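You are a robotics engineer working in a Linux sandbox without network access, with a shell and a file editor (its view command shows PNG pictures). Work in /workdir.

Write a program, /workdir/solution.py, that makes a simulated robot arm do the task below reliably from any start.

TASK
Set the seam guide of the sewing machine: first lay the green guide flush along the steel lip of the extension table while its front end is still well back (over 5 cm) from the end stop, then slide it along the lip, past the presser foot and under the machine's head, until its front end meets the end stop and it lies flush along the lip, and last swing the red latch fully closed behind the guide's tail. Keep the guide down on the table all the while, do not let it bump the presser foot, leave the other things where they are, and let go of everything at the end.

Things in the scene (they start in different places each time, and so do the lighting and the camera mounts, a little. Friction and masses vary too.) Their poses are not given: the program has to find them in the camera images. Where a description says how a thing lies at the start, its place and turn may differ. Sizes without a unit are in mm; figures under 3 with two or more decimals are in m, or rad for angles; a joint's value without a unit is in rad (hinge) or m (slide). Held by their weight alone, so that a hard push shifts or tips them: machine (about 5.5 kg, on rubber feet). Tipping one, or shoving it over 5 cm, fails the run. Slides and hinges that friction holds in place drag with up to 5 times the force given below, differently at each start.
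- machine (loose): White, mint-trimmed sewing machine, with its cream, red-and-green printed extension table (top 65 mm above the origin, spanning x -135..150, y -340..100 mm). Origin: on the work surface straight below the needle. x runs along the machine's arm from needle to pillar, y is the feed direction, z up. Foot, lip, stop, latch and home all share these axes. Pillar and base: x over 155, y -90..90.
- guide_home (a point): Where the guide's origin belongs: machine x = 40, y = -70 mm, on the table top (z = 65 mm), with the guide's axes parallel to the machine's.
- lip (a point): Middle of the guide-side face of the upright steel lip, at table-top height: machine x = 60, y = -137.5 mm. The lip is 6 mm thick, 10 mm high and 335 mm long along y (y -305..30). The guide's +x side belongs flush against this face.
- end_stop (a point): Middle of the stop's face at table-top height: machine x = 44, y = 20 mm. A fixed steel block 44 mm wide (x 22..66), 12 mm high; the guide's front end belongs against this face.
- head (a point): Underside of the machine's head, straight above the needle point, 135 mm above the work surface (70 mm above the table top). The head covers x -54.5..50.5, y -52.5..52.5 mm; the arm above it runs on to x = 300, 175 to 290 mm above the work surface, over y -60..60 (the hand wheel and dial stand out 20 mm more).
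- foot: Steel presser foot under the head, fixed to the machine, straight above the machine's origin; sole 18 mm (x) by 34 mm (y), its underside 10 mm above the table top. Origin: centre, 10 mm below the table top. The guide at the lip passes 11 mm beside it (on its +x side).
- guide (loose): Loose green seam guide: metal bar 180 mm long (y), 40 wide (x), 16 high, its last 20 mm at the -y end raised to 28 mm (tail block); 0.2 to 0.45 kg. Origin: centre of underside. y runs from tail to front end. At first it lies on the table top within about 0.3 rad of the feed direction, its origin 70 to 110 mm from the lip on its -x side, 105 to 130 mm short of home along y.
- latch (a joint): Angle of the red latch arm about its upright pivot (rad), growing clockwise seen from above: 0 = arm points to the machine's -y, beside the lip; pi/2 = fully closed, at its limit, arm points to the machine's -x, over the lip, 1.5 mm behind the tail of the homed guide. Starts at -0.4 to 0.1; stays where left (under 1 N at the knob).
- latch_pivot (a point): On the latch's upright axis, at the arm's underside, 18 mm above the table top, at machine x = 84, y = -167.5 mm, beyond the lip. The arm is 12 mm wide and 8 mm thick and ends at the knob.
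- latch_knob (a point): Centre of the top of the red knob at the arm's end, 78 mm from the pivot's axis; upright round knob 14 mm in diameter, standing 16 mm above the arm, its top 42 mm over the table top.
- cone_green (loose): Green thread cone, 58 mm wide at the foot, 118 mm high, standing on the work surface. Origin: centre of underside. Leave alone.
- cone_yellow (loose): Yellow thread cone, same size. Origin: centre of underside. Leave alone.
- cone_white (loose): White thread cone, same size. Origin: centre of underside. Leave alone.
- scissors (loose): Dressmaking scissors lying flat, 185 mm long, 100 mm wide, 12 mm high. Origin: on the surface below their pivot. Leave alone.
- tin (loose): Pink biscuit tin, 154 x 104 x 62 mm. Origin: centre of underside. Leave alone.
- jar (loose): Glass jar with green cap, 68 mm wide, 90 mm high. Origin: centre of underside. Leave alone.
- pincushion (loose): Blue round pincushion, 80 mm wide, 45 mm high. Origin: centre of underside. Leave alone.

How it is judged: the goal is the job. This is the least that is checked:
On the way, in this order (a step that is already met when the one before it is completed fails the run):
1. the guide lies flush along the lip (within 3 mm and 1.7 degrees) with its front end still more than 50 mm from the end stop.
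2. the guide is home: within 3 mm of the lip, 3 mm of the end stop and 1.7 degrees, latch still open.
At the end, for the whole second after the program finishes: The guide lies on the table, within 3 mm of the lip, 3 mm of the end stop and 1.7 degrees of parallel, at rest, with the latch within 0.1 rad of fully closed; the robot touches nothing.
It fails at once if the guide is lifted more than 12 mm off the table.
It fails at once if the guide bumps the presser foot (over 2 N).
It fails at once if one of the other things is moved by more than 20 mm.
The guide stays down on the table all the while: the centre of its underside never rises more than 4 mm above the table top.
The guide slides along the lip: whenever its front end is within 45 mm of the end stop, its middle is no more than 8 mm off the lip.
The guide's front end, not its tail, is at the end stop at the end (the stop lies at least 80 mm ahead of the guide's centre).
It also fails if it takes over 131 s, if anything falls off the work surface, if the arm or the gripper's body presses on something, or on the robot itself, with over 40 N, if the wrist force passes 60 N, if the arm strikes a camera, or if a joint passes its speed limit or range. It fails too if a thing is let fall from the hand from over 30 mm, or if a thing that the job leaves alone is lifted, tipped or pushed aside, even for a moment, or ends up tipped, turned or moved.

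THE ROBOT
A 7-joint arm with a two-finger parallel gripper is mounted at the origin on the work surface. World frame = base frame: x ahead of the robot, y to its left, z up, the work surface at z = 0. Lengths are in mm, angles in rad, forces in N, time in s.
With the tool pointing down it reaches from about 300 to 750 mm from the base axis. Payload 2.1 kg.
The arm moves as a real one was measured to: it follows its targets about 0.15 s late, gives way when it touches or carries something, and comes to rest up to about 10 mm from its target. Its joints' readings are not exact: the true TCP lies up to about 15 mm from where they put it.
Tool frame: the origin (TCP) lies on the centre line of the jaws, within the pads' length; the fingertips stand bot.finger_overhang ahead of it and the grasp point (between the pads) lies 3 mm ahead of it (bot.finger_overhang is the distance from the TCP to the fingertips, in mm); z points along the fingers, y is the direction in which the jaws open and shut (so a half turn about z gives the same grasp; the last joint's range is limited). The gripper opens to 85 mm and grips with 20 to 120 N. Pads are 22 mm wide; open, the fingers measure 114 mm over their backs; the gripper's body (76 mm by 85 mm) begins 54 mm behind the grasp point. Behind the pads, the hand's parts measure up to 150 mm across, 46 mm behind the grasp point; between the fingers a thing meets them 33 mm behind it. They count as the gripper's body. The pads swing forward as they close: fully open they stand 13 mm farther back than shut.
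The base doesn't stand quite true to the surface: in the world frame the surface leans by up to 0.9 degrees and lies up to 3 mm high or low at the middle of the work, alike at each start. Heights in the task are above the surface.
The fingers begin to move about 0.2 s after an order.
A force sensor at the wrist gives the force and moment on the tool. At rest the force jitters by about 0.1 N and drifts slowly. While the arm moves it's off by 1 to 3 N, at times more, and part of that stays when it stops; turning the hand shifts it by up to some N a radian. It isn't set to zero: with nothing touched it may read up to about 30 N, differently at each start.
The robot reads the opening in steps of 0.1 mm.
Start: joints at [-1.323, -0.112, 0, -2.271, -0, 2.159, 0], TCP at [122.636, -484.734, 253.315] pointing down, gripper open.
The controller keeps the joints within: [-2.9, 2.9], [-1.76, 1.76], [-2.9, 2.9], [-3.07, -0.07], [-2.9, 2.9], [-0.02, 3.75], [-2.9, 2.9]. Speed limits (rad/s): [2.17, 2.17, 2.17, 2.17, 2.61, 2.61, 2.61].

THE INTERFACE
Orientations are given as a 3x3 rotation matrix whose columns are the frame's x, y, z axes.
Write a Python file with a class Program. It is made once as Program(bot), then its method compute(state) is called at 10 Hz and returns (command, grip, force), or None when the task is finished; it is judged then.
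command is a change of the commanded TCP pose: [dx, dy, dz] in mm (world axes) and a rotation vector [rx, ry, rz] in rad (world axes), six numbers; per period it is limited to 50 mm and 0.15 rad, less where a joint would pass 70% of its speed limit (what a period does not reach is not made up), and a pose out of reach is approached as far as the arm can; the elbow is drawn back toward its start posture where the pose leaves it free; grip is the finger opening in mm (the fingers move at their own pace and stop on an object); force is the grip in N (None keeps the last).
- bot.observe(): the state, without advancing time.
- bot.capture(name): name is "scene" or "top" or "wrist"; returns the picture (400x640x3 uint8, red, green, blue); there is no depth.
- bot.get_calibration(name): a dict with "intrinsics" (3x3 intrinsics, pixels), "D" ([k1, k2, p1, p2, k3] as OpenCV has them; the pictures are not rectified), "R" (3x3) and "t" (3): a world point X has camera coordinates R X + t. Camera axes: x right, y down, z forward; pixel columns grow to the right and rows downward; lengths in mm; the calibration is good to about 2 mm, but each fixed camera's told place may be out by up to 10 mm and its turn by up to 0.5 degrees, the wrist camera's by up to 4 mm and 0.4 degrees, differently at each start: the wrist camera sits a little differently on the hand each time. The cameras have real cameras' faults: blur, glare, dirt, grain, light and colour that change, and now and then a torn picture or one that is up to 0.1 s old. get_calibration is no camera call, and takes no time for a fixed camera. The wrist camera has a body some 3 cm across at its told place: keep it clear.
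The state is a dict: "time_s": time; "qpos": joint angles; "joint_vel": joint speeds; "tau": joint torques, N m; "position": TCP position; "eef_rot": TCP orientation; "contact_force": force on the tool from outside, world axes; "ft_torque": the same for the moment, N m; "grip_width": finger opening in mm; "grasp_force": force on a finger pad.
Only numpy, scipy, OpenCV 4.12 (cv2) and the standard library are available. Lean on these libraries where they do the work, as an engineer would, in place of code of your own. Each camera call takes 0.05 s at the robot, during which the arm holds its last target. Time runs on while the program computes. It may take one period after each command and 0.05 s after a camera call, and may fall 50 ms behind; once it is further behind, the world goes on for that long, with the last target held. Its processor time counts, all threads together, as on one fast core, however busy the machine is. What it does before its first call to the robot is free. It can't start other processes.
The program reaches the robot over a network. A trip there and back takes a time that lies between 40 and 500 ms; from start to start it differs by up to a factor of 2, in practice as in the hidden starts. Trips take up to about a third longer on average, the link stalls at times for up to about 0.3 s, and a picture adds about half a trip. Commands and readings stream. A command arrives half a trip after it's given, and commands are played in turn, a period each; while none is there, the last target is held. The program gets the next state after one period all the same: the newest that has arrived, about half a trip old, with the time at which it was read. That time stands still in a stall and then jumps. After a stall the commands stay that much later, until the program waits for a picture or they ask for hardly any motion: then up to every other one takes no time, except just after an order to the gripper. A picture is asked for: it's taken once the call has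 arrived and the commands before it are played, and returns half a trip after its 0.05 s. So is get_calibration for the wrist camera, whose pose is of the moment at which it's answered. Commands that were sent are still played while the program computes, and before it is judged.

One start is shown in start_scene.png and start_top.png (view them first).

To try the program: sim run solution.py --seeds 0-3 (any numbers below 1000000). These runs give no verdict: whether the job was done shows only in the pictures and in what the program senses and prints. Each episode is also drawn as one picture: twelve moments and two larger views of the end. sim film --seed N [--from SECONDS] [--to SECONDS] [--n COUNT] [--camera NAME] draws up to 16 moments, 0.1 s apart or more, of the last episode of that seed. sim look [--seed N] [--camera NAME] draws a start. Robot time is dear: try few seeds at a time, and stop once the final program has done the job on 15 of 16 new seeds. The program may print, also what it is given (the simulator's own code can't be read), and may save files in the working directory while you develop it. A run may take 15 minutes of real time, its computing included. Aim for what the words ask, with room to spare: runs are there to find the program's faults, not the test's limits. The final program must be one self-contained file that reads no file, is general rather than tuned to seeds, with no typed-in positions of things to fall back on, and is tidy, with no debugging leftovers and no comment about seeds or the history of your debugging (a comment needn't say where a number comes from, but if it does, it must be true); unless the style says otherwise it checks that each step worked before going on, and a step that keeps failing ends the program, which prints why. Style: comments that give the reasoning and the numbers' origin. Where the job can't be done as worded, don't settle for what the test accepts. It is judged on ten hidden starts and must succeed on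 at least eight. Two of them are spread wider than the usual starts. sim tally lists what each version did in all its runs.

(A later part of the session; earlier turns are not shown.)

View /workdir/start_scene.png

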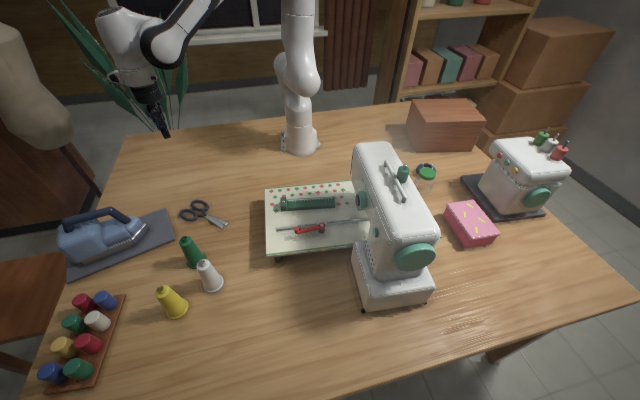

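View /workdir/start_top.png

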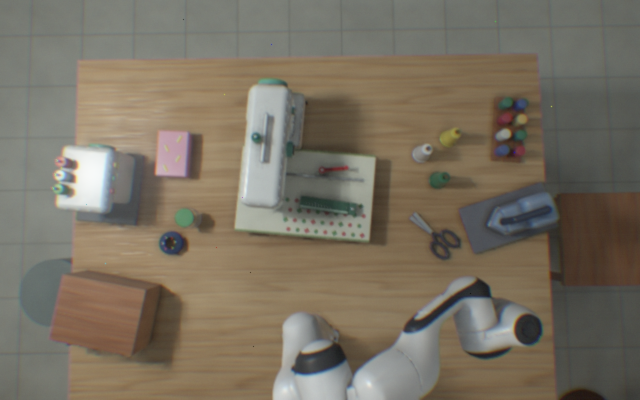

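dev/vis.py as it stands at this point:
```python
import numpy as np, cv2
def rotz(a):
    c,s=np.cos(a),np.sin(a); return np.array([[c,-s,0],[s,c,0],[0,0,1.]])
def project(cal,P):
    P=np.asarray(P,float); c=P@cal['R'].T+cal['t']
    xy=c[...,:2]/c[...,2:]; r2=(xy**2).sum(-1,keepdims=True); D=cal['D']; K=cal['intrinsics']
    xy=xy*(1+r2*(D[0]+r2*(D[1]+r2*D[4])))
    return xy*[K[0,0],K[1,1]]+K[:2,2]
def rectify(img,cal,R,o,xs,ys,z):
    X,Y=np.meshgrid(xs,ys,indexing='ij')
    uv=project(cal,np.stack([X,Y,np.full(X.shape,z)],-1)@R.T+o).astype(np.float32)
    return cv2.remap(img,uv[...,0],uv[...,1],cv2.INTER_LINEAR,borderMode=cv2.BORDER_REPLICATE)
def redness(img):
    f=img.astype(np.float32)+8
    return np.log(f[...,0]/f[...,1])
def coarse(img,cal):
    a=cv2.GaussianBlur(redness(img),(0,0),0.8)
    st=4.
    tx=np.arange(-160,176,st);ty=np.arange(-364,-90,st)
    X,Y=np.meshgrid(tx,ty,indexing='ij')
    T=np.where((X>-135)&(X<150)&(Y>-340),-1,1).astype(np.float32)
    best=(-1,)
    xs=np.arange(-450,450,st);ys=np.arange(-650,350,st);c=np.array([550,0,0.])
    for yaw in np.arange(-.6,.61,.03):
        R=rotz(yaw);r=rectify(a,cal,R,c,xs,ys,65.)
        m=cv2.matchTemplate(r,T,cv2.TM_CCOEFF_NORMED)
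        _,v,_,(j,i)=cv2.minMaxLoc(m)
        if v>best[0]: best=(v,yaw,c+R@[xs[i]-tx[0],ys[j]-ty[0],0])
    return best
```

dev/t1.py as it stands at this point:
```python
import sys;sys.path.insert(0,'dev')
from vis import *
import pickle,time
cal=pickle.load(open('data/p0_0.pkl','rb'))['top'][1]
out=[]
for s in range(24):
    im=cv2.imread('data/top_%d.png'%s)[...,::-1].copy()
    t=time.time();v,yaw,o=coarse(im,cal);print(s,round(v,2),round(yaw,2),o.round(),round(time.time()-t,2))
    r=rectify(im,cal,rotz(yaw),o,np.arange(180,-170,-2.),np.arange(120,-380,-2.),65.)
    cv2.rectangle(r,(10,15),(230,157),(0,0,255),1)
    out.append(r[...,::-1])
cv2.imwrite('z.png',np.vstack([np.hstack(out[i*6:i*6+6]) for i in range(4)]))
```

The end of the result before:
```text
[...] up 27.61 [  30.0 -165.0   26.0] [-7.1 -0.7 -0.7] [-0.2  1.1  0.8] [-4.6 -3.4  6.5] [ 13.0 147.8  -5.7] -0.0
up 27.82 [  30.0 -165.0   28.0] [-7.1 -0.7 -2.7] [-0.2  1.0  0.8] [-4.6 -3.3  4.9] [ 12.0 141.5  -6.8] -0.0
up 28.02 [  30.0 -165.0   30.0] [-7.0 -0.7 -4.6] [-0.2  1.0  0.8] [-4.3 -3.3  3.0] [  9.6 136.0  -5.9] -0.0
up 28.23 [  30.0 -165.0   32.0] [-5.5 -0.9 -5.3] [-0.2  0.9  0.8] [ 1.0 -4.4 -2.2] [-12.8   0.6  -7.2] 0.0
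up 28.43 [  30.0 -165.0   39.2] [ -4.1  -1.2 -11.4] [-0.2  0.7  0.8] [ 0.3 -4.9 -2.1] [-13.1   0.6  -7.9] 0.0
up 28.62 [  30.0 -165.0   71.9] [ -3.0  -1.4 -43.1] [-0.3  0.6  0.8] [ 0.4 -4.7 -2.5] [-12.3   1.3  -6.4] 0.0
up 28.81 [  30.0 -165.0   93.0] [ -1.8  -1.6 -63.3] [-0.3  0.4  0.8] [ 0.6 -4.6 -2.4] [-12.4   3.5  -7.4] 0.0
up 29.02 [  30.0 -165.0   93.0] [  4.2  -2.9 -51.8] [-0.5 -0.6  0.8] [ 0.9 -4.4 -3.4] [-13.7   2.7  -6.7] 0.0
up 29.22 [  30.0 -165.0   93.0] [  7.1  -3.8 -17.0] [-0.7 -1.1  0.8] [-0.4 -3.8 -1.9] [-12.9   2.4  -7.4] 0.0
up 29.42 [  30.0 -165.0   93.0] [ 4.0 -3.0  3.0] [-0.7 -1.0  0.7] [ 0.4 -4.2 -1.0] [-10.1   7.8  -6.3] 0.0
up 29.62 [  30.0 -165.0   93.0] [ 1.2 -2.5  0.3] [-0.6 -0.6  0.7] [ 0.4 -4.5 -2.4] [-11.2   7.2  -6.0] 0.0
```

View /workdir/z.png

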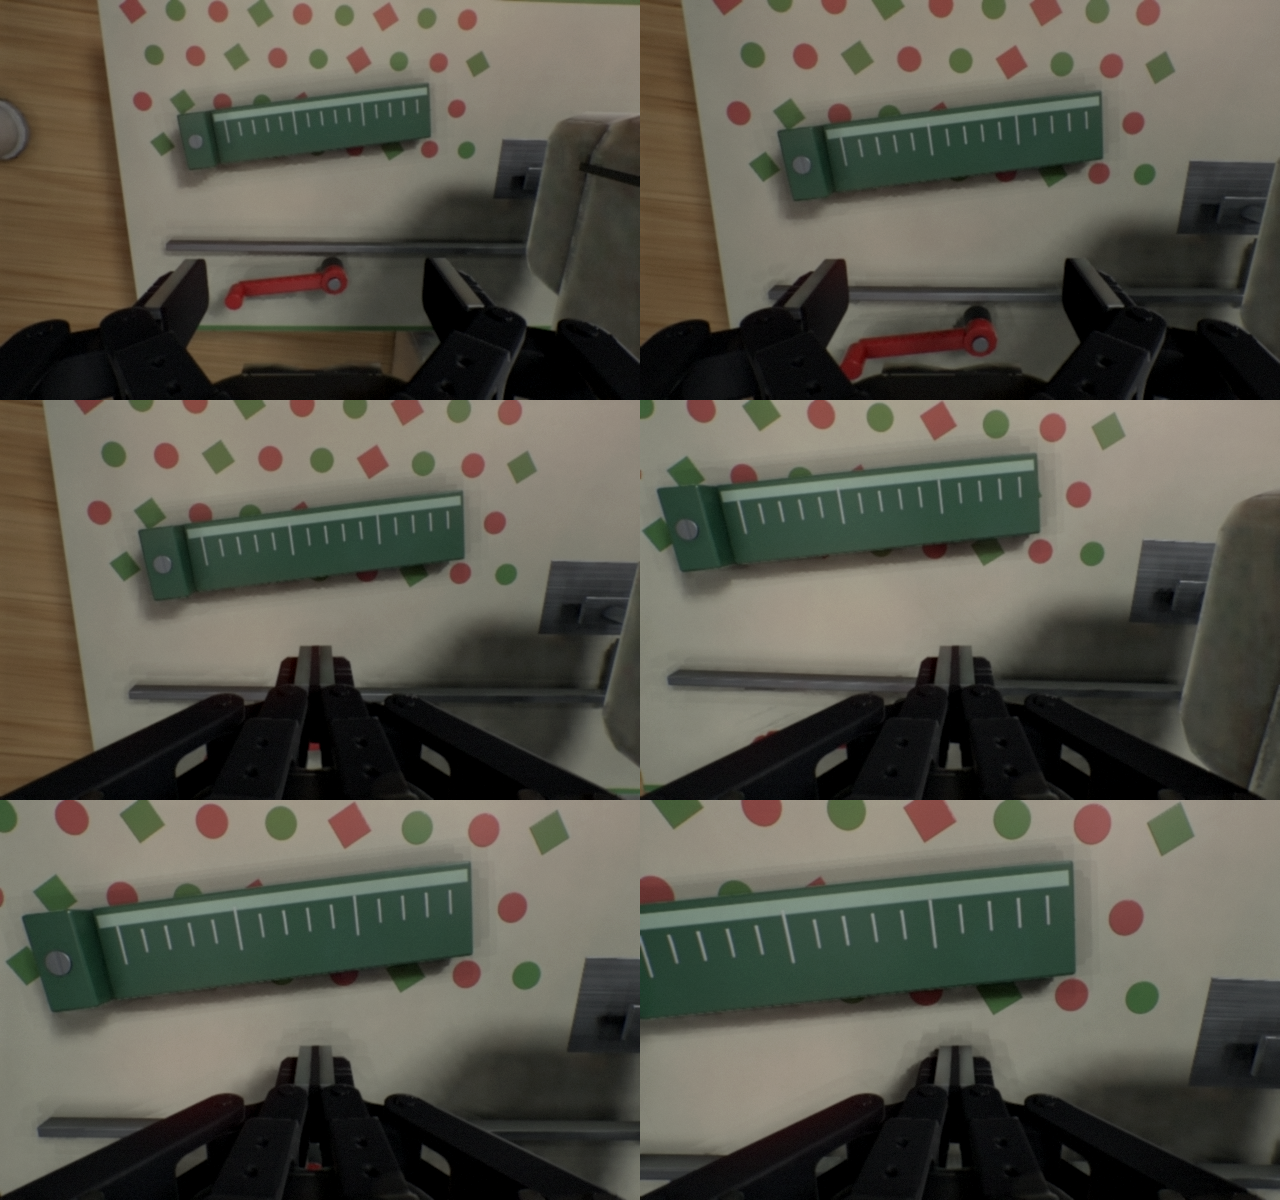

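```bash
cd /workdir; cat > dev/t2.py <<'E'
import pickle,sys,numpy as np,cv2
sys.path.insert(0,'dev');from vis import *
np.set_printoptions(precision=1,suppress=True,linewidth=200,floatmode='fixed')
log,pics,(yaw,o)=pickle.load(open('data/p1_0.pkl','rb'));Rm=rotz(yaw)
for tag,im,cal,st in pics:
    Rt=st['eef_rot'];C=-cal['R'].T@cal['t'];print(tag,Rt.T@(C-st['position']),(Rt.T@cal['R'].T).ravel()*1000)
tag,im,cal,st=pics[0]
xs=np.arange(-160,170,.4);ys=np.arange(-360,40,.4)
r=rectify(im,cal,Rm,o,xs,ys,68.)
a=redness(r);a=cv2.GaussianBlur(a,(0,0),1);a-=np.median(a)
for sg,th in((1,.25),(-1,.15)):
    n,l,stt,c=cv2.connectedComponentsWithStats((sg*a>th).astype(np.uint8))
    for i in range(1,n):
        if 400<stt[i,4]<1500: print(sg,np.array([xs[0]+c[i,1]*.4,ys[0]+c[i,0]*.4]),stt[i,4]*.16,stt[i,2:4]*.4)
cv2.imwrite('z.png',np.clip(r[...,::-1]*1.5,0,255))
E
python3 dev/t2.py
```

View /workdir/z.png

```text
fly [ -65.5    1.8 -120.4] [   -0.2   965.7   259.6 -1000.0     0.1    -1.0    -1.0  -259.6   965.7]
low [ -65.5    1.8 -120.4] [   -0.2   965.7   259.6 -1000.0     0.1    -1.0    -1.0  -259.6   965.7]
shut [ -65.5    1.8 -120.4] [   -0.2   965.7   259.6 -1000.0     0.1    -1.0    -1.0  -259.6   965.7]
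home [ -65.5    1.8 -120.4] [   -0.2   965.7   259.6 -1000.0     0.1    -1.0    -1.0  -259.6   965.7]
back [ -65.5    1.8 -120.4] [   -0.2   965.7   259.6 -1000.0     0.1    -1.0    -1.0  -259.6   965.7]
hold [ -65.5    1.8 -120.4] [   -0.2   965.7   259.6 -1000.0     0.1    -1.0    -1.0  -259.6   965.7]
1 [-109.2 -287.3] 150.72 [14.0 14.4]
1 [-106.4 -226.1] 140.8 [13.6 13.2]
1 [-103.7 -166.0] 172.96 [16.4 16.8]
1 [-101.0 -106.9] 138.4 [13.2 13.6]
1 [ -79.4 -306.9] 149.44 [14.0 13.6]
1 [ -76.9 -245.5] 138.4 [13.2 13.2]
1 [ -74.4 -185.1] 172.32 [16.8 16.4]
1 [ -72.0 -125.7] 136.96 [13.2 13.2]
1 [ -47.3 -351.7] 154.72 [14.0 14.0]
1 [ -46.3 -289.6] 112.48 [13.6 10.4]
1 [ -38.6 -109.3] 134.24 [13.2 13.2]
1 [  -7.4 -128.2] 130.56 [12.8 12.8]
1 [  -6.4 -187.0] 67.36 [13.2  6.8]
-1 [-136.1  -22.5] 116.0 [13.2 47.6]
-1 [-136.0  -18.8] 88.16 [12.0 47.6]
-1 [-108.7 -256.5] 93.76 [12.0 17.2]
-1 [ -81.0 -338.3] 80.8 [10.0 10.4]
-1 [ -75.5 -215.1] 82.08 [10.0 10.4]
-1 [ -73.0 -155.1] 93.12 [10.8 11.2]
-1 [ -14.2 -340.6] 142.88 [15.2 15.2]
-1 [ -6.5 -98.7] 129.92000000000002 [12.8 13.2]
-1 [158.8 -11.6] 73.28 [17.2  6.8]
[ WARN:0@0.290] global loadsave.cpp:1063 imwrite_ Unsupported depth image for selected encoder is fallbacked to CV_8U.
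```

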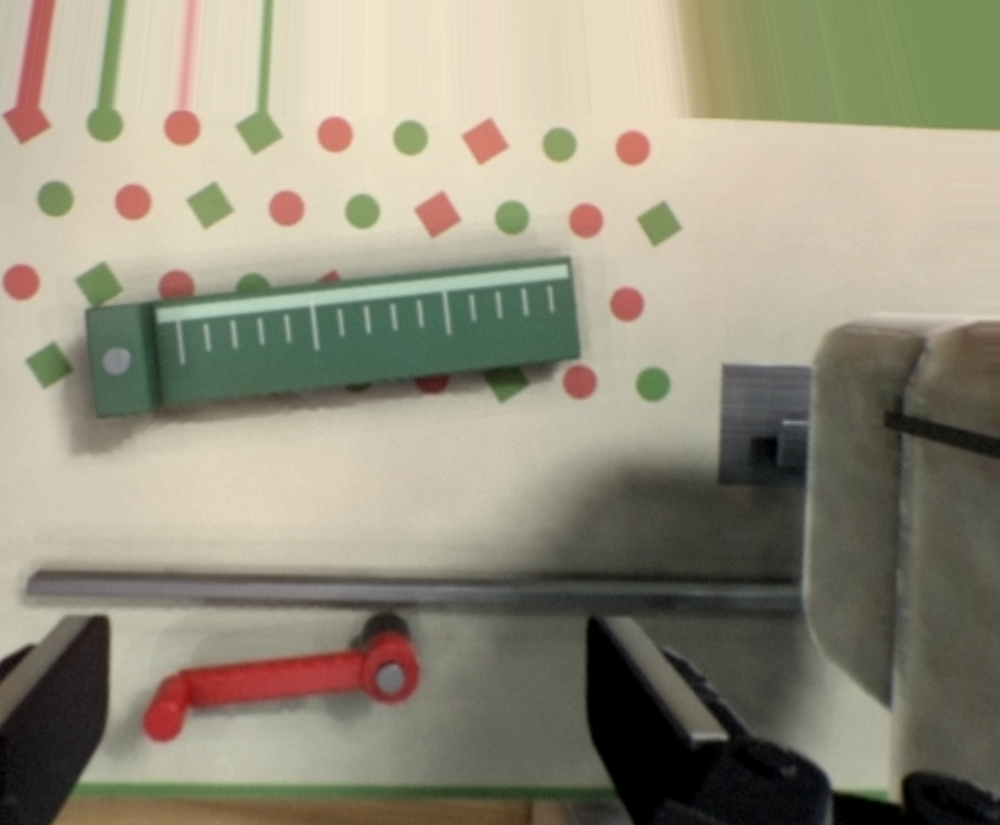

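```bash
cd /workdir; cat > dev/t3.py <<'E'
import pickle,sys,numpy as np,cv2
sys.path.insert(0,'dev');from vis import *
from scipy.optimize import least_squares
from scipy.spatial.transform import Rotation as Rot
np.set_printoptions(precision=2,suppress=True,linewidth=200,floatmode='fixed')
log,pics,(yaw,o)=pickle.load(open('data/p1_0.pkl','rb'));Rm=rotz(yaw)
Rl=rotz(yaw-0.04)
obs=[];poses=[]
rows=[-118,-88,-55,-23];y0=[-320,-305,-320,-305]
def blobs(im,cal,R,o):
    xs=np.arange(-160,30,.4);ys=np.arange(-380,-40,.4)
    r=rectify(im,cal,R,o,xs,ys,0.).astype(np.float32)
    ok=rectify(np.pad(np.ones((396,636),np.float32),2),cal,R,o,xs,ys,0.)>.99
    g=np.log(r[...,2]+5);bg=cv2.morphologyEx(cv2.GaussianBlur(g,(0,0),2),cv2.MORPH_CLOSE,np.ones((61,61)))
    m=((bg-g>.35)|~ok).astype(np.uint8)
    n,l,stt,c=cv2.connectedComponentsWithStats(m)
    return np.array([[xs[0]+c[i,1]*.4,ys[0]+c[i,0]*.4,0] for i in range(1,n) if 650<stt[i,4]<1400 and abs(stt[i,2]-stt[i,3])<4])
for k,(tag,im,cal,st) in enumerate(pics):
    oo=o+[0,0,68];B=blobs(im,cal,Rl,oo)
    uv=project(cal,B@Rl.T+oo)
    if k==0: off=np.array([-118,-290,0])-B[np.argmin(np.linalg.norm(B[:,:2]-[-100,-290],axis=1))];print(off)
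    B=B+off
    for b,u in zip(B,uv):
        i=np.argmin(abs(b[0]-np.array(rows)));j=int(round((b[1]-y0[i])/30))
        if abs(b[0]-rows[i])<9 and abs(b[1]-y0[i]-30*j)<9: obs.append((k,i,j,*u))
    poses.append(np.r_[Rot.from_matrix(cal['R']@Rl).as_rotvec(),cal['R']@(oo-Rl@off)+cal['t']])
obs=np.array(obs);K,I,J=obs[:,:3].astype(int).T;print(np.bincount(K))
def res(x):
    rx=np.r_[-118,x[:3]];ry=np.r_[-320,x[3:6]];P=np.c_[rx[I],ry[I]+30*J,0*J];out=np.zeros((len(P),2))
    for k in range(6):
        p=x[6+6*k:12+6*k];out[K==k]=project(dict(cal,R=Rot.from_rotvec(p[:3]).as_matrix(),t=p[3:]),P[K==k])-obs[K==k,3:]
    return out.ravel()
r=least_squares(res,np.r_[rows[1:],y0[1:],np.ravel(poses)],loss='soft_l1',f_scale=.3,x_scale='jac');print(r.x[:6],np.std(r.fun),np.median(abs(r.fun)))
cals=[]
for k in range(6):
    p=r.x[6+6*k:12+6*k];c=dict(cal,R=Rot.from_rotvec(p[:3]).as_matrix(),t=p[3:]);cals.append(c)
    cw=pics[k][2];Rw=cw['R'].T@c['R'];ow=cw['R'].T@(c['t']-cw['t'])
    print(ow,np.degrees(Rot.from_matrix(Rw).as_rotvec()),'tcp in M',Rw.T@(pics[k][3]['position']-ow))
pickle.dump(cals,open('data/cals.pkl','wb'))
xs=np.arange(-160,170,.4);ys=np.arange(-360,40,.4)
r=np.clip(rectify(pics[0][1],cals[0],np.eye(3),np.zeros(3),xs,ys,0.)[...,::-1]*1.5,0,255).astype(np.uint8).copy()
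def ln(a,b):
    P=np.array([a,b],float);C=-cals[0]['R'].T@cals[0]['t'];P=C+(P-C)*(C[2]/(C[2]-P[:,2:]))
    cv2.line(r,*[(int((p[1]-ys[0])/.4),int((p[0]-xs[0])/.4)) for p in P],(255,0,0),1)
ln([150,-340,0],[150,40,0]);ln([150,-340,0],[-135,-340,0]);ln([60,-305,0],[60,30,0]);ln([66,-305,10],[66,30,10]);ln([60,-305,10],[66,-305,10]);ln([74,-167.5,28],[94,-167.5,28]);ln([84,-177.5,28],[84,-157.5,28]);ln([0,-60,0],[0,30,0])
cv2.imwrite('z.png',r)
E
python3 dev/t3.py
```

View /workdir/z.png

```text
[-51.15 -11.03   0.00]
[14 13 13  8 10  5]
[ -85.01  -52.97  -28.36 -301.91 -319.82 -300.07] 0.42735365300057565 0.04995415744586751
[619.75 133.37  59.24] [-2.37  0.46  4.73] tcp in M [ -25.19 -229.18  165.55]
[619.20 135.66  59.96] [-2.29  0.21  4.84] tcp in M [ -26.76 -229.15  102.68]
[619.25 136.19  60.49] [-2.16  0.28  4.80] tcp in M [ -26.58 -229.52  102.33]
[619.15 137.05  60.27] [-2.33  0.55  4.74] tcp in M [ -11.58 -184.16   83.10]
[618.60 138.16  61.84] [-1.94  0.09  4.91] tcp in M [ -18.20 -209.61   49.80]
[618.22 138.98  62.30] [-1.74  0.12  4.91] tcp in M [ -21.58 -183.09   22.10]
```

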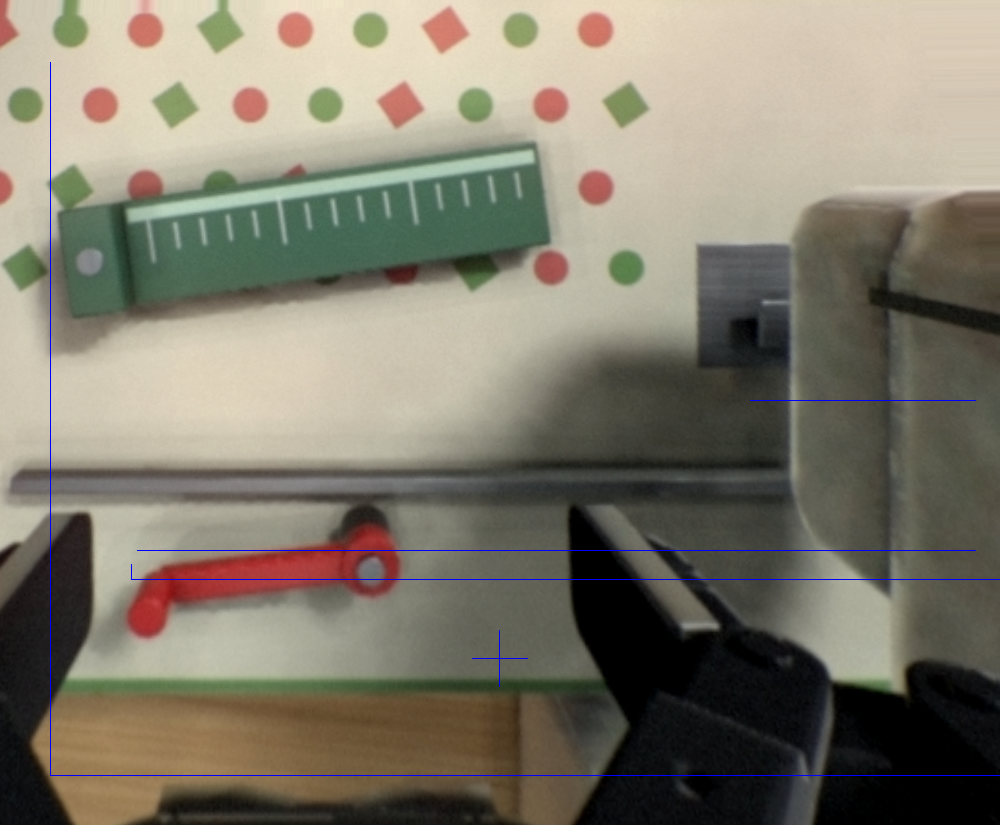

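```bash
cd /workdir; sed -i 's/rows=\[-118,-88,-55,-23\];y0=.*/rows=[-115,-85,-52,-20];y0=[-315,-303,-315,-303]/; s/off=np.array(\[-118,-290,0\])-.*;print(off)/off=np.array([-51.15+33,-11.03+47,0])/; s/np.r_\[-118,x/np.r_[-115,x/; s/np.r_\[-320,x/np.r_[-315,x/' dev/t3.py
cat >> dev/t3.py <<'E'
# guide top, rectified at z=16 in guide frame
im=pics[4][1];c=cals[4]
r2=rectify(im,c,rotz(0.155),np.array([-34.,-190,0]),np.arange(-30,30,.2),np.arange(-100,100,.2),16.)
cv2.imwrite('z.png',np.vstack([r,np.clip(r2[...,::-1]*1.5,0,255).astype(np.uint8)]))
E
python3 dev/t3.py
```

View /workdir/z.png

```text
[19 13 13  7  9  5]
[ -85.02  -52.03  -19.99 -302.93 -314.84 -302.75] 0.054824645316468884 0.03188617111985792
[590.77  83.79  61.50] [-2.37  0.42  4.73] tcp in M [   7.91 -182.13  165.51]
[590.31  86.02  62.02] [-2.28  0.20  4.84] tcp in M [   6.24 -182.08  102.66]
[590.33  86.56  62.48] [-2.16  0.27  4.80] tcp in M [   6.42 -182.44  102.31]
[590.07  87.50  63.23] [-2.18  0.18  4.79] tcp in M [  21.97 -136.93   82.58]
[589.85  88.44  63.31] [-1.99  0.21  4.89] tcp in M [  14.66 -162.55   49.93]
[589.38  89.28  63.84] [-1.74  0.10  4.91] tcp in M [  11.41 -136.02   22.08]
```

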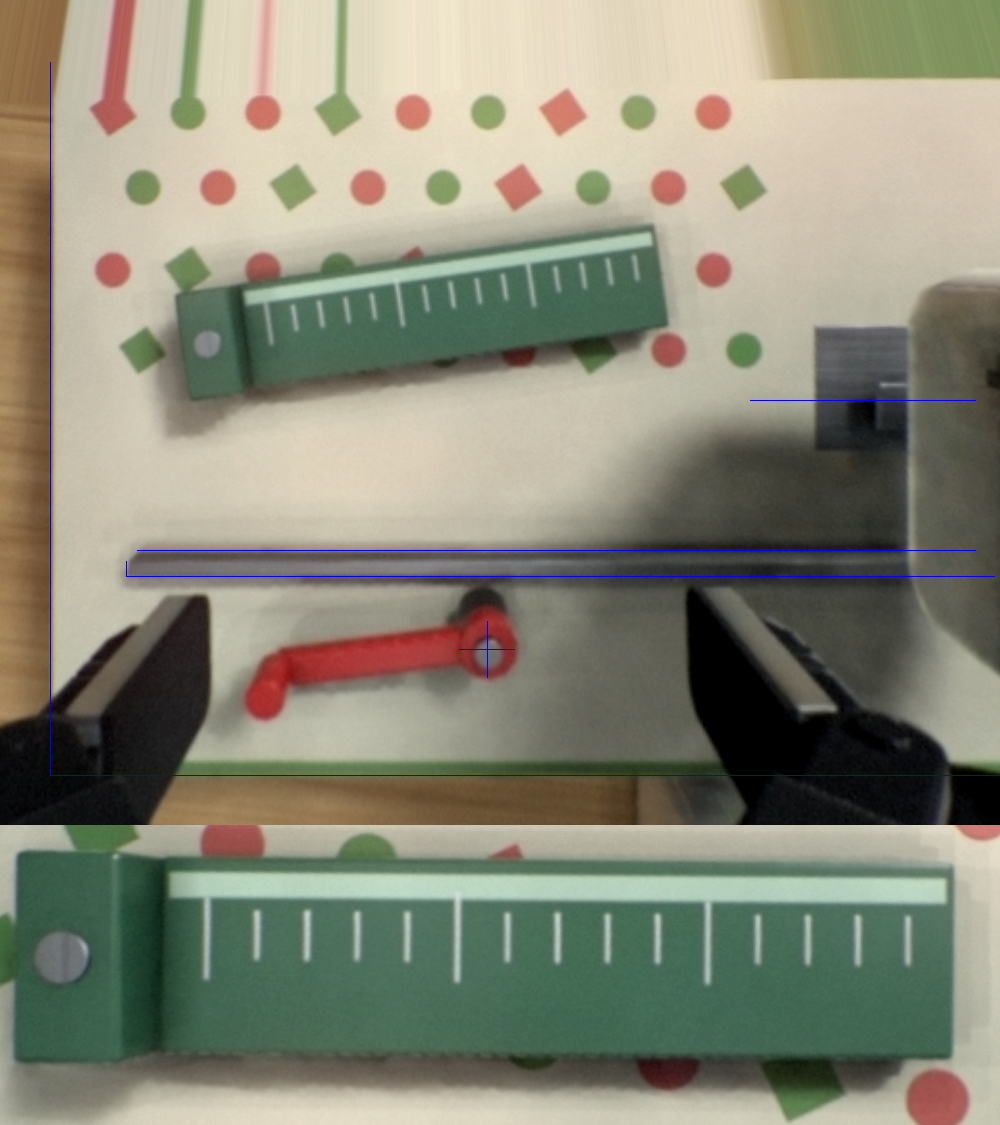

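```bash
cd /workdir; cat > solution.py <<'E'
"""Set the sewing machine's seam guide, then close the latch behind it.

The top camera finds the extension table roughly. From then on the wrist camera
takes the table's dot print as a pose target, which gives the hand's pose on the
machine whatever the joints' readings are out by. The guide is pinched fore and
aft by its tail block (a finger on its lip side would run into the open latch),
and is moved while pressed on the table and the lip under force control. The latch
is pushed round with shut fingers.

Units are mm, rad, N and N m. "Table frame" is the machine's frame raised to the
table top. A hand pose is [x, y, z, tilt about x, tilt about y, yaw] of the shut
fingertips in that frame; at zero angles the fingers point down, the jaws open
along y and the camera is on the -x side. A guide pose is [x, y, yaw].
"""
from collections import deque

import cv2
import numpy as np
from scipy.ndimage import map_coordinates
from scipy.optimize import least_squares, minimize
from scipy.spatial.transform import Rotation

# Geometry from the task description.
TABLE_HEIGHT = 65.0
TABLE_X, TABLE_REAR = (-135.0, 150.0), -340.0
HOME = np.array([40.0, -70.0, 0.0])
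HALF_LENGTH, HALF_WIDTH, BAR_HEIGHT = 90.0, 20.0, 16.0
BLOCK_Y, BLOCK_LENGTH = -80.0, 20.0      # tail block's centre and length, guide frame
PIVOT = np.array([84.0, -167.5])
KNOB_RADIUS, CLOSED = 78.0, np.pi / 2

# The table's print, measured in wrist pictures against the lip, pivot and table
# edges: four rows of nine 13 mm marks, 30 mm apart. Red and green alternate, and
# every third is a diamond. Entries are (x, y, is red, is diamond).
DOTS = [(x, y0 + 30.0 * j, (i + j) % 2 == 0, (i + j) % 3 == 0)
        for i, (x, y0) in enumerate([(-115, -315), (-85, -303), (-52, -315), (-20, -303)])
        for j in range(9)]

# Parts of the guide's top (x range, y range) that are matched in pictures: all of
# the bar with its outline, or the part that neither fingers nor head ever hide.
WHOLE_BAR = (-24.0, 24.0), (-70.0, 94.0)
MID_BAR = (-18.0, 6.0), (-45.0, 45.0)

X, Y, Z, TILT_X, TILT_Y, YAW = range(6)
PERIOD = 0.1
DOWN = np.diag([1.0, -1.0, -1.0])

# Loads on the guide: above the force sensor's 1 to 3 N error, and with their
# friction far below the 54 N weight that holds the machine in place.
PRESS_DOWN, PRESS_LIP = 6.0, 5.0
FORCE_LIMIT = 35.0                       # give up well before the 60 N wrist limit
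GRIP_FORCE = 40.0
STRADDLE = 44.0                          # 12 mm of room on each side of the tail block


class Failure(Exception):
    """A step did not work; the message says why."""


def frame(rotation, origin):
    T = np.eye(4)
    T[:3, :3], T[:3, 3] = rotation, origin
    return T


def planar(x, y, yaw, z=0.0):
    return frame(Rotation.from_euler("z", yaw).as_matrix(), [x, y, z])


def transform(T, points):
    return np.asarray(points, float) @ T[:3, :3].T + T[:3, 3]


def on_guide(guide, x, y):
    """Table x, y of a point given in the guide's frame."""
    return transform(planar(*guide), [x, y, 0.0])[:2]


def lip_gaps(guide):
    """Gaps between the lip and the guide's tail and front corners."""
    return np.array([HOME[0] + HALF_WIDTH - on_guide(guide, HALF_WIDTH, y)[0]
                     for y in (-HALF_LENGTH, HALF_LENGTH)])


# ---------------------------------------------------------------- vision

class View:
    """A picture, its lens, and the transform `pose` from a chosen frame to the camera's."""

    def __init__(self, image, lens, pose):
        self.image, self.lens, self.pose = image.astype(np.float32), lens, pose
        # A colour ratio is blind to shadows; the offset calms the grain in the dark.
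        self.redness = np.log((self.image[..., 0] + 8) / (self.image[..., 1] + 8))

    def project(self, points, local=np.eye(4)):
        """Pixels of points given in the frame `local`. Only radial distortion is present."""
        cam = transform(self.pose @ local, points)
        xy = cam[..., :2] / cam[..., 2:]
        r2 = (xy ** 2).sum(-1, keepdims=True)
        K, (k1, k2, _, _, k3) = self.lens["intrinsics"], self.lens["D"]
        return xy * (1 + r2 * (k1 + r2 * (k2 + r2 * k3))) * np.diag(K)[:2] + K[:2, 2]

    def sample(self, channel, points, local=np.eye(4)):
        uv = self.project(points, local)
        return map_coordinates(channel, [uv[..., 1], uv[..., 0]], order=1, mode="nearest")

    def match(self, channel, template, xs, ys, local, reach):
        """Slide a template, drawn over xs by ys, up to `reach` in the plane z = 0 of `local`.

        Returns the best normalised correlation and the template's origin there.
        """
        step = xs[1] - xs[0]
        n = int(reach / step)
        wide = [a[0] + step * np.arange(-n, len(a) + n) for a in (xs, ys)]
        uv = self.project(grid(*wide), local).astype(np.float32)
        flat = cv2.remap(channel, uv, None, cv2.INTER_LINEAR, borderMode=cv2.BORDER_REPLICATE)
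        _, score, _, (j, i) = cv2.minMaxLoc(cv2.matchTemplate(flat, template, cv2.TM_CCOEFF_NORMED))
        return score, transform(local, [(i - n) * step, (j - n) * step, 0.0])

    def search(self, channel, template, xs, ys, origin, yaws, reach):
        """Best match over several turns: (score, [x, y, yaw])."""
        found = [(*self.match(channel, template, xs, ys, planar(*origin[:2], yaw, origin[2]), reach), yaw)
                 for yaw in yaws]
        score, place, yaw = max(found, key=lambda f: f[0])
        return score, np.array([place[0], place[1], yaw])


def grid(xs, ys):
    return np.stack(np.broadcast_arrays(xs[:, None], ys[None, :], 0.0), axis=-1)


def draw(shape, xs, ys, blur):
    """Render shape(x, y) over xs by ys, 4 times oversampled and blurred by `blur` mm."""
    step = (xs[1] - xs[0]) / 4
    fx, fy = (a[0] + step * (np.arange(4 * len(a)) - 1.5) for a in (xs, ys))
    fine = cv2.GaussianBlur(shape(fx[:, None], fy[None, :]).astype(np.float32), (0, 0), blur / step)
    return cv2.resize(fine, (len(ys), len(xs)), interpolation=cv2.INTER_AREA)


def dot_shape(x, y, diamond):
    return abs(x) + abs(y) < 9.2 if diamond else np.hypot(x, y) < 6.5


def guide_shape(x, y):
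    """What is pale on and round the guide's bar, as measured in wrist pictures:
    a stripe, a tick every 10 mm of which every fifth is long, and the table."""
    stripe = (abs(x + 14) < 2.5) & (abs(y - 10) < 78)
    tick = np.round(y / 10)
    ticks = (abs(y - 10 * tick) < 0.6) & (abs(tick - 1) <= 7) & (abs(x + 4) < np.where(tick % 5 == 4, 9, 5))
    return stripe | ticks | (abs(x) > HALF_WIDTH) | (y > HALF_LENGTH)


def find_table(view):
    """Rough table frame in the world: its free end is less red than the wood round it."""
    xs = np.arange(TABLE_X[0] - 25, TABLE_X[1] + 25, 5.0)
    ys = np.arange(TABLE_REAR - 25, -90, 5.0)
    template = draw(lambda x, y: (x < TABLE_X[0]) | (x > TABLE_X[1]) | (y < TABLE_REAR), xs, ys, 2.0)
    # The search covers the arm's reach ahead of the base.
    score, place = view.search(cv2.GaussianBlur(view.redness, (0, 0), 1.0), template, xs, ys,
                               [525.0, 0.0, TABLE_HEIGHT], np.arange(-0.6, 0.61, 0.03), 400.0)
    return planar(*place, TABLE_HEIGHT) if score > 0.4 else None


def find_print(view):
    """Correction to a rough table frame, from the whole print at once so that no dot
    is taken for its neighbour."""
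    xs, ys = np.arange(-130.0, -5, 2.0), np.arange(-335.0, -20, 2.0)
    template = draw(lambda x, y: sum((1 if red else -0.5) * dot_shape(x - a, y - b, diamond)
                                     for a, b, red, diamond in DOTS), xs, ys, 3.0)
    # Keeping only dot-sized detail stops the guide and the wood from dominating.
    detail = cv2.GaussianBlur(view.redness, (0, 0), 3) - cv2.medianBlur(
        np.clip(view.redness * 100 + 128, 0, 255).astype(np.uint8), 41).astype(np.float32) / 100
    return planar(*view.search(detail, template, xs, ys, np.zeros(3), np.arange(-0.09, 0.1, 0.015), 56.0)[1])


def fit_dots(view, shift_sigma, turn_sigma):
    """Correction to the table frame from the single dots, or None if too few agree.

    The sigmas say how far the frame may be out; they steady the fit when only a
    small patch of the print is in sight.
    """
    span = np.arange(-11, 11.1, 0.4)
    templates = [-draw(lambda x, y: dot_shape(x, y, d), span, span, 0.6) for d in (False, True)]
    blue = np.ascontiguousarray(view.image[..., 2])      # both inks are dark in blue
    size = np.array(blue.shape[::-1])
    centre = planar(-60.0, -190.0, 0.0)                  # turn about the middle of the print

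    def correction(p):
        return centre @ frame(Rotation.from_rotvec(p[3:]).as_matrix(), p[:3]) @ np.linalg.inv(centre)

    sigma = np.repeat([shift_sigma, turn_sigma], 3)
    p = np.zeros(6)
    for reach in (11.0, 3.0):
        T, points, pixels = correction(p), [], []
        for x, y, _, diamond in DOTS:
            if np.all(abs(view.project([x, y, 0.0], T) - size / 2) < size / 2):
                score, place = view.match(blue, templates[diamond], span, span, T @ planar(x, y, 0), reach)
                pixel = view.project(place)
                if score > 0.88 and np.all(abs(pixel - size / 2) < size / 2 - 14):
                    points.append([x, y, 0.0])
                    pixels.append(pixel)
        if len(points) < 4:
            return None

        def misfit(q):
            return view.project(points, correction(q)) - pixels

        p = least_squares(lambda q: np.r_[misfit(q).ravel() / 0.4, q / sigma], p,
                          loss="soft_l1", x_scale=sigma).x
    agreeing = np.linalg.norm(misfit(p), axis=1) < 1.5
    return correction(p) if agreeing.sum() >= max(4, 0.7 * len(points)) else None


def find_guide(view, guess, part, reach, turn):
    """Guide pose within `reach` and `turn` of a guess, or None."""
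    red = np.ascontiguousarray(view.image[..., 0])       # the green bar is darkest in red
    xs, ys = (np.arange(*r, 1.0) for r in part)
    _, rough = view.search(red, draw(guide_shape, xs, ys, 0.8), xs, ys, [*guess[:2], BAR_HEIGHT],
                           guess[2] + np.arange(-turn, turn + 0.01, 0.02), reach)
    xs, ys = (np.arange(*r, 0.5) for r in MID_BAR)
    template, points = draw(guide_shape, xs, ys, 0.5).ravel(), grid(xs, ys).reshape(-1, 3)
    steps = np.diag([1.0, 1.0, 0.015])

    def mismatch(u):
        seen = view.sample(red, points, planar(*(rough + steps @ u), BAR_HEIGHT))
        return -np.corrcoef(seen, template)[0, 1]

    best = minimize(mismatch, np.zeros(3), method="Nelder-Mead", options=dict(
        initial_simplex=np.vstack([np.zeros(3), np.eye(3)]), xatol=0.05, fatol=1e-3))
    return rough + steps @ best.x if -best.fun > 0.6 else None


def find_latch(view):
    """Latch angle: the direction from the pivot with the most red along it, or None."""
    # Points through the middle of the 12 mm wide arm (18 to 26 mm up), latch frame.
    arm = grid(np.linspace(-6, 6, 7), -np.arange(20.0, KNOB_RADIUS, 2.0))
    angles = np.arange(-0.9, 2.0, 0.01)
    red = np.array([view.sample(view.redness, arm, planar(*PIVOT, -a, 22.0)).mean() for a in angles])
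    red -= np.median(red)
    near = abs(angles - angles[red.argmax()]) < 0.25
    weights = np.maximum(red - red.max() / 2, 0) * near
    return np.average(angles, weights=weights) if red.max() > 0.25 else None


# ---------------------------------------------------------------- arm

class Arm:
    """Outer loop round the soft arm, in the table frame.

    Joint friction leaves the hand some 5 mm and 1.3 degrees from its target, so
    the command is the reference plus a bias. On free axes the bias integrates the
    pose error; on the axes in `loads` it integrates the error from the wanted
    outside force (or moment, for yaw); on the axes in `frozen` it stays as it is.
    Motions are generators that yield one command per period.
    """

    DEADBAND = np.array([0.7, 0.7, 0.7, 0.004, 0.004, 0.004])
    MAX_RATE = np.array([0.6, 0.6, 0.6, 0.002, 0.002, 0.002])        # per period
    MAX_BIAS = np.array([30.0, 30.0, 25.0, 0.05, 0.05, 0.09])
    # Stiffness is about 1 N/mm and the loop's delay up to 0.8 s, so a tenth of an
    # error, or a little less, can be taken out per period without ringing.
    POSE_GAIN = 0.11
    LOAD_GAIN = np.array([0.07, 0.07, 0.07, 0.0, 0.0, 0.004])

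    def __init__(self, bot):
        self.state = bot.observe()
        self.tip = frame(np.eye(3), [0, 0, bot.finger_overhang])
        self.table = np.eye(4)           # table frame in the world that the joints report
        self.sent = self.tool
        self.ref, self.bias = self.pose, np.zeros(6)
        self.recent = deque([self.ref.copy()], maxlen=9)
        self.loads, self.frozen = {}, set()
        self.opening = 85.0
        self.zero = self.raw_wrench
        self.last_time = None

    @property
    def tool(self):
        return frame(self.state["eef_rot"], self.state["position"])

    @property
    def pose(self):
        return self.to_pose(self.tool)

    @property
    def raw_wrench(self):
        return np.array([self.state["contact_force"], self.state["ft_torque"]])

    @property
    def wrench(self):
        return ((self.raw_wrench - self.zero) @ self.table[:3, :3]).ravel()

    def to_pose(self, tool):
        T = np.linalg.inv(self.table) @ tool @ self.tip
        return np.r_[T[:3, 3], Rotation.from_matrix(T[:3, :3] @ DOWN).as_euler("XYZ")]

    def to_tool(self, pose):
        T = frame(Rotation.from_euler("XYZ", pose[3:]).as_matrix() @ DOWN, pose[:3])
        return self.table @ T @ np.linalg.inv(self.tip)

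    def set_table(self, table):
        """Adopt a better table frame without moving the hand."""
        self.table = table
        self.rebase()

    def rebase(self):
        """Make the present pose the reference, keeping the command as it is."""
        self.ref = self.pose
        self.bias = self.to_pose(self.sent) - self.ref
        self.recent = deque([self.ref.copy()], maxlen=9)

    def step(self, correct=True):
        """The command for one period."""
        self.recent.append(self.ref.copy())
        fresh, self.last_time = self.state["time_s"] != self.last_time, self.state["time_s"]
        if correct and fresh:
            # The delay is unknown, so only lying outside all recent references is an error.
            pose, wrench = self.pose, self.wrench
            error = np.clip(pose, np.min(self.recent, 0), np.max(self.recent, 0)) - pose
            change = np.where(abs(error) > self.DEADBAND, self.POSE_GAIN * error, 0.0)
            for axis, wanted in self.loads.items():
                change[axis] = self.LOAD_GAIN[axis] * (wrench[axis] - wanted)
            change[list(self.frozen)] = 0.0
            limit = np.maximum(self.MAX_BIAS, abs(self.bias))
            self.bias = np.clip(self.bias + np.clip(change, -self.MAX_RATE, self.MAX_RATE), -limit, limit)
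        target, last = self.to_tool(self.ref + self.bias), self.sent
        self.sent = target
        turn = Rotation.from_matrix(target[:3, :3] @ last[:3, :3].T).as_rotvec()
        return np.r_[target[:3, 3] - last[:3, 3], turn], self.opening, GRIP_FORCE

    def wait(self, seconds):
        for _ in range(round(seconds / PERIOD)):
            yield self.step()

    def move(self, goal, speed, turn_speed=0.6):
        """Straight move of the reference, eased at both ends; the speeds are means."""
        start, way = self.ref.copy(), np.asarray(goal, float) - self.ref
        seconds = max(np.linalg.norm(way[:3]) / speed, abs(way[3:]).max() / turn_speed, 0.4)
        for u in np.linspace(0, 1, int(seconds / PERIOD) + 2)[1:]:
            self.ref = start + way * u * u * (3 - 2 * u)
            yield self.step()

    def settle(self, shift, turn, seconds=4.0):
        """Wait, for `seconds` at most, until the free axes are within the tolerances."""
        free = [a for a in range(6) if a not in self.loads and a not in self.frozen]
        tolerance, good = np.repeat([shift, turn], 3), 0
        for _ in range(round(seconds / PERIOD)):
            good = good + 1 if np.all((abs(self.ref - self.pose) < tolerance)[free]) else 0
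            if good == 3:
                return
            yield self.step()

    def rest(self):
        """Hold the command until the hand stands still."""
        poses = deque(maxlen=4)
        for count in range(25):
            poses.append(self.pose)
            if count >= 5 and np.ptp(poses, axis=0)[:3].max() < 0.5:
                return
            yield self.step(correct=False)

    def tare(self):
        """Zero the force sensor; nothing may be touched."""
        readings = []
        for _ in range(4):
            readings.append(self.raw_wrench)
            yield self.step(correct=False)
        self.zero = np.mean(readings, axis=0)

    def free(self):
        """Back to plain pose control, with the preloads let off."""
        self.loads, self.frozen = {}, set()
        self.rebase()
        self.ref, self.bias = self.ref + self.bias, np.zeros(6)
        yield from self.move(self.pose, 25.0, 0.1)


# ---------------------------------------------------------------- task

class Program:
    def __init__(self, bot):
        self.bot = bot
        self.arm = Arm(bot)
        # The arm is still now, so the wrist camera's pose on the hand can be read off.
        self.lens = bot.get_calibration("wrist")
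        self.tool_to_camera = frame(self.lens["R"], self.lens["t"]) @ self.arm.tool
        self.guide = self.latch = None
        self.height_error = 0.0          # how far the fingertips' height reads too high
        self.giving_up = False
        self.script = self.run()

    def compute(self, state):
        self.arm.state = state
        try:
            force = np.linalg.norm(self.arm.wrench[:3])
            if force > FORCE_LIMIT and not self.giving_up:
                raise Failure(f"unexpected force of {force:.0f} N")
            return next(self.script, None)
        except Failure as why:
            print(f"Giving up at {state['time_s']:.0f} s: {why}")
            self.giving_up = True
            self.script = self.let_go()
            return next(self.script)

    def run(self):
        yield from self.survey()
        yield from self.retry(self.set_guide, "the guide is not home")
        yield from self.retry(self.close_latch, "the latch is not closed")
        if not self.guide_is_home(2.5):
            raise Failure(f"the guide has left home and lies at {self.guide.round(2)}")
        print(f"Done: guide at {self.guide.round(3)}, latch at {self.latch:.2f} rad")

    @staticmethod
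    def retry(step, complaint, tries=3):
        for _ in range(tries):
            if (yield from step()):
                return
        raise Failure(f"{complaint} after {tries} tries")

    def guide_is_home(self, tolerance):
        return lip_gaps(self.guide).max() < tolerance and abs(self.guide[1] - HOME[1]) < tolerance

    # -- looking

    def wrist_view(self):
        image = self.bot.capture("wrist")
        self.arm.state = self.bot.observe()
        return View(image, self.lens, self.tool_to_camera @ np.linalg.inv(self.arm.tool) @ self.arm.table)

    def look(self, guess=None, latch=False):
        """Renew the table frame and the guide's pose, and the latch's angle if asked.

        Without a guess of the guide's pose, everything is searched for widely.
        """
        for _ in range(4):
            yield from self.arm.rest()
            view = self.wrist_view()
            table, first = self.arm.table, guess is None
            if first:
                shift = find_print(view)
                table, view.pose = table @ shift, view.pose @ shift
            shift = fit_dots(view, *((15.0, 0.04) if first else (5.0, 0.008)))
            if shift is None:
                continue
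            table, view.pose = table @ shift, view.pose @ shift
            if first:                    # about the middle of the stated range of starts
                guide = find_guide(view, [-30.0, -187.0, 0.0], WHOLE_BAR, 55.0, 0.56)
            else:
                guide = find_guide(view, guess, MID_BAR, 14.0, 0.1)
            angle = find_latch(view) if latch else self.latch
            if guide is not None and (angle is not None or not latch):
                self.arm.set_table(table)
                self.guide, self.latch = guide, angle
                return
        raise Failure("cannot make out the table's print, the guide or the latch")

    def survey(self):
        """Find the table from above, then take a close look at all that is on it."""
        lens = self.bot.get_calibration("top")
        for _ in range(4):
            table = find_table(View(self.bot.capture("top"), lens, frame(lens["R"], lens["t"])))
            if table is not None:
                break
        else:
            raise Failure("cannot find the machine's table")
        self.arm.set_table(table)
        # High enough to see the whole print and to pass over the cones, and 150 mm
        # from the machine's arm.
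        yield from self.arm.move([10, -215, 160, 0, 0, 0], 200.0)
        yield from self.look(latch=True)

    def inspect(self):
        """Look at the homed guide and the latch from between the open fingers."""
        self.arm.opening = 85.0
        yield from self.arm.move([25, -190, 120, 0, 0, 0], 110.0, 0.8)
        yield from self.look(self.guide, latch=True)

    # -- the guide

    def set_guide(self):
        yield from self.retry(self.grasp, "no grip on the tail block")
        yield from self.retry(self.lay_flush, "the guide is not flush with the lip")
        yield from self.slide_home()
        yield from self.let_go()
        yield from self.inspect()
        return self.guide_is_home(1.8)

    def over_block(self, height):
        return np.r_[on_guide(self.guide, 0, BLOCK_Y), height, 0, 0, self.guide[2]]

    def guide_in_hand(self):
        """Where the guide lies if its tail block is between the pads."""
        pose = self.arm.pose
        return np.r_[on_guide(pose[[X, Y, YAW]], 0, -BLOCK_Y), pose[YAW]]

    def grasp(self):
        """Straddle the tail block, let the front finger land on the bar, and close."""
        arm = self.arm
        arm.opening = STRADDLE
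        yield from arm.move(self.over_block(50), 90.0)
        yield from arm.settle(3.0, 0.02, 2.0)
        yield from self.look(self.guide)
        yield from arm.tare()
        yield from arm.move(self.over_block(38), 20.0, 0.1)
        yield from arm.settle(2.0, 0.009)
        arm.frozen = {Z}
        while arm.wrench[Z] < 3.0 and arm.ref[Z] > -8:
            arm.ref[Z] -= 1.2
            yield arm.step()
        arm.frozen, arm.loads = set(), {Z: 4.0}
        yield from arm.wait(0.6)
        # A finger that lands on the block instead stops 12 mm higher.
        if arm.pose[Z] < BAR_HEIGHT + 4 and arm.wrench[Z] > 2.0:
            arm.opening, arm.frozen = 0.0, {X, Y, TILT_X, TILT_Y, YAW}
            yield from arm.wait(1.4)
            if abs(arm.state["grip_width"] - BLOCK_LENGTH) < 3:
                self.height_error = arm.pose[Z] - BAR_HEIGHT
                yield from self.look(self.guide_in_hand())
                arm.frozen, arm.loads = set(), {Z: PRESS_DOWN}
                return True
        yield from self.let_go()
        yield from self.look(self.guide)
        return False

    def hand_for(self, guide):
        """The reference that takes the held guide, as last seen, to a new pose."""
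        motion = planar(*guide) @ np.linalg.inv(planar(*self.guide))
        goal = self.arm.ref.copy()
        goal[:3] = transform(motion, goal[:3])
        goal[YAW] += guide[2] - self.guide[2]
        return goal

    def lay_flush(self):
        """Turn the guide parallel, bring it to the lip at the same y, and press it on."""
        arm = self.arm
        arm.loads = {Z: PRESS_DOWN}
        # Keep the tail 10 mm short of the lip's end.
        goal = self.hand_for([HOME[0], max(self.guide[1], -205.0), 0.0])
        yield from arm.move(goal, 25.0, 0.12)
        yield from arm.settle(1.5, 0.01, 3.0)
        # The table's friction is now taken up; this much more closes what gap is left.
        arm.frozen = {X, YAW}
        yield from arm.move(goal + [4, 0, 0, 0, 0, -0.015], 8.0, 0.03)
        yield from self.look(self.guide_in_hand())
        arm.frozen = set()
        return lip_gaps(self.guide).max() < 1.5

    def slide_home(self):
        """Slide the guide along the lip until the end stop holds it."""
        arm = self.arm
        start, end = arm.pose, self.hand_for(HOME)[Y]
        # The moment puts the lip's push at the guide's middle, so both ends bear on it.
        arm.loads = {Z: PRESS_DOWN, X: -PRESS_LIP, YAW: PRESS_LIP * -BLOCK_Y / 1000}
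        arm.frozen = {Y}
        drag, track = [], deque(maxlen=6)
        while True:
            pose, push = arm.pose, -arm.wrench[Y]
            left = end - pose[Y]
            track.append(pose[Y])
            # The front end passes 11 mm from the presser foot.
            astray = start[X] - pose[X] + (HALF_LENGTH - BLOCK_Y) * (pose[YAW] - start[YAW])
            if astray > 8:
                raise Failure("the guide is leaving the lip")
            if left > 8 or not drag:
                drag.append(push)
            elif push > np.median(drag[-10:]) + 3 and np.ptp(track) < 1.0:
                break
            if arm.ref[Y] > end + 40:
                raise Failure("the end stop was not felt")
            # Slow down near the stop: the command runs on for the delay after contact.
            arm.ref[Y] += PERIOD * np.clip(left - 8, 7.0, 22.0)
            yield arm.step()

    def let_go(self):
        """Open the jaws, let the preloads off and lift the hand clear of the latch."""
        arm = self.arm
        arm.frozen = set(range(6))
        arm.opening = max(arm.opening, STRADDLE)
        yield from arm.wait(0.9)
        yield from arm.free()
        yield from arm.move(np.r_[arm.ref[:2], max(arm.ref[Z], 70), arm.ref[3:]], 45.0)

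    # -- the latch

    def behind_knob(self, angle, gap, height):
        """Shut fingers with their flat back to the latch, `gap` from its centre line."""
        # The 22 mm pad, centred 5 mm inside the knob, bears on the knob or on the arm.
        tip = transform(planar(*PIVOT, -angle), [gap, 5 - KNOB_RADIUS, height + self.height_error])
        # Beyond 720 mm the elbow nears full stretch. Leaning the hand saves reach,
        # as the wrist is some 280 mm above the fingertips.
        lean = np.clip((np.linalg.norm(transform(self.arm.table, tip)[:2]) - 720) / 280, 0, 0.25)
        return np.r_[tip, 0, -lean, CLOSED - angle]

    def close_latch(self):
        arm = self.arm
        # The fingertips run between the lip's top (10 mm) and the arm's top (26 mm).
        # Knob and finger are 7 + 14 mm thick at most, so a gap of 32 leaves 11 mm.
        height, clear, touching = 19.0, 32.0, 16.0
        arm.opening = 0.0
        yield from arm.move(self.behind_knob(self.latch, clear, 62), 90.0, 0.8)
        yield from arm.settle(3.0, 0.03, 2.5)
        yield from arm.tare()
        yield from arm.move(self.behind_knob(self.latch, clear, height), 25.0)
        yield from arm.settle(3.0, 0.04, 2.0)
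        if arm.wrench[Z] < 6:
            yield from arm.move(self.behind_knob(self.latch, touching, height), 20.0)
            for angle in np.arange(self.latch, CLOSED, 0.035):
                arm.ref = self.behind_knob(angle, touching, height)
                yield arm.step()
            # The latch drags with 5 N at most, so 8 N means that it is at its limit.
            arm.frozen = {Y}
            yield from arm.move(self.behind_knob(CLOSED, touching, height), 20.0)
            for _ in range(35):
                if -arm.wrench[Y] > 8:
                    break
                arm.ref[Y] += 0.7
                yield arm.step()
            yield from arm.free()
            yield from arm.move(arm.ref - [0, 12, 0, 0, 0, 0], 25.0)
        yield from arm.move(np.r_[arm.ref[:2], 75, arm.ref[3:]], 50.0)
        yield from self.inspect()
        return self.latch > CLOSED - 0.06
E
cat > dev/t4.py <<'E'
import sys,pickle,time;sys.path.insert(0,'.')
from solution import *
import solution as S
np.set_printoptions(precision=3,suppress=True,linewidth=200)
log,pics,(yaw,o)=pickle.load(open('data/p1_0.pkl','rb'))
table=planar(o[0],o[1],yaw,65);g=None
for k,(tag,im,cal,st) in enumerate(pics):
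    t=time.process_time()
    v=View(im,cal,frame(cal['R'],cal['t'])@table)
    if k==0:
        s=find_print(v);table=table@s;v.pose=v.pose@s
    s=fit_dots(v,*((15,.04) if k==0 else (5,.008)));table=table@s;v.pose=v.pose@s
    g=find_guide(v,[-30,-187,0],WHOLE_BAR,55,.56) if k==0 else find_guide(v,g+[5,7,.03],MID_BAR,14,.1)
    print(table[:3,3],np.degrees(Rotation.from_matrix(table[:3,:3]).as_rotvec()),g,find_latch(v),time.process_time()-t)
cal=pickle.load(open('data/p0_0.pkl','rb'))['top'][1]
for s in range(24):
    T=find_table(View(cv2.imread('data/top_%d.png'%s)[...,::-1],cal,frame(cal['R'],cal['t'])));print(T[:2,3].round(),round(T[1,0],2),end='; ')
E
python3 dev/t4.py
```

```text
[590.837  83.854  61.571] [-2.408  0.189  4.731] [ -37.977 -189.281    0.146] -0.12629405865721124 0.890522968
[590.546  85.943  62.237] [-2.214  0.216  4.794] [ -37.94  -189.095    0.147] -0.13015653982575512 0.24716423100000018
[590.479  86.739  62.209] [-2.213  0.216  4.794] [ -38.001 -189.391    0.146] None 0.2541526580000002
[589.945  87.76   63.066] [-2.203  0.15   4.881] [ -38.09  -189.507    0.145] None 0.23372273199999993
[589.765  88.609  63.219] [-2.036  0.219  4.939] [ -37.941 -189.354    0.146] None 0.23001733700000004
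[589.07   89.572  63.412] [-2.026  0.113  5.102] [ -38.044 -189.473    0.144] None 0.20561986199999982
[492. 140.] -0.12; [578. 102.] 0.12; [561.  86.] -0.12; [569. 129.] -0.03; [587. 184.] -0.12; [488.  57.] -0.06; [583. 108.] -0.03; [541. 234.] -0.09; [485. 145.] 0.0; [557. 143.] 0.09; [534.  34.] -0.12; [550.  83.] -0.12; [569. 207.] -0.09; [538. 220.] -0.06; [487.  48.] 0.06; [536. 241.] -0.15; [550.  -6.] -0.03; [517. 111.] -0.06; [616. 130.] -0.12; [587. 185.] -0.09; [510. 175.] 0.0; [501. 238.] -0.09; [571. 141.] 0.03; [527.  55.] -0.12;
```

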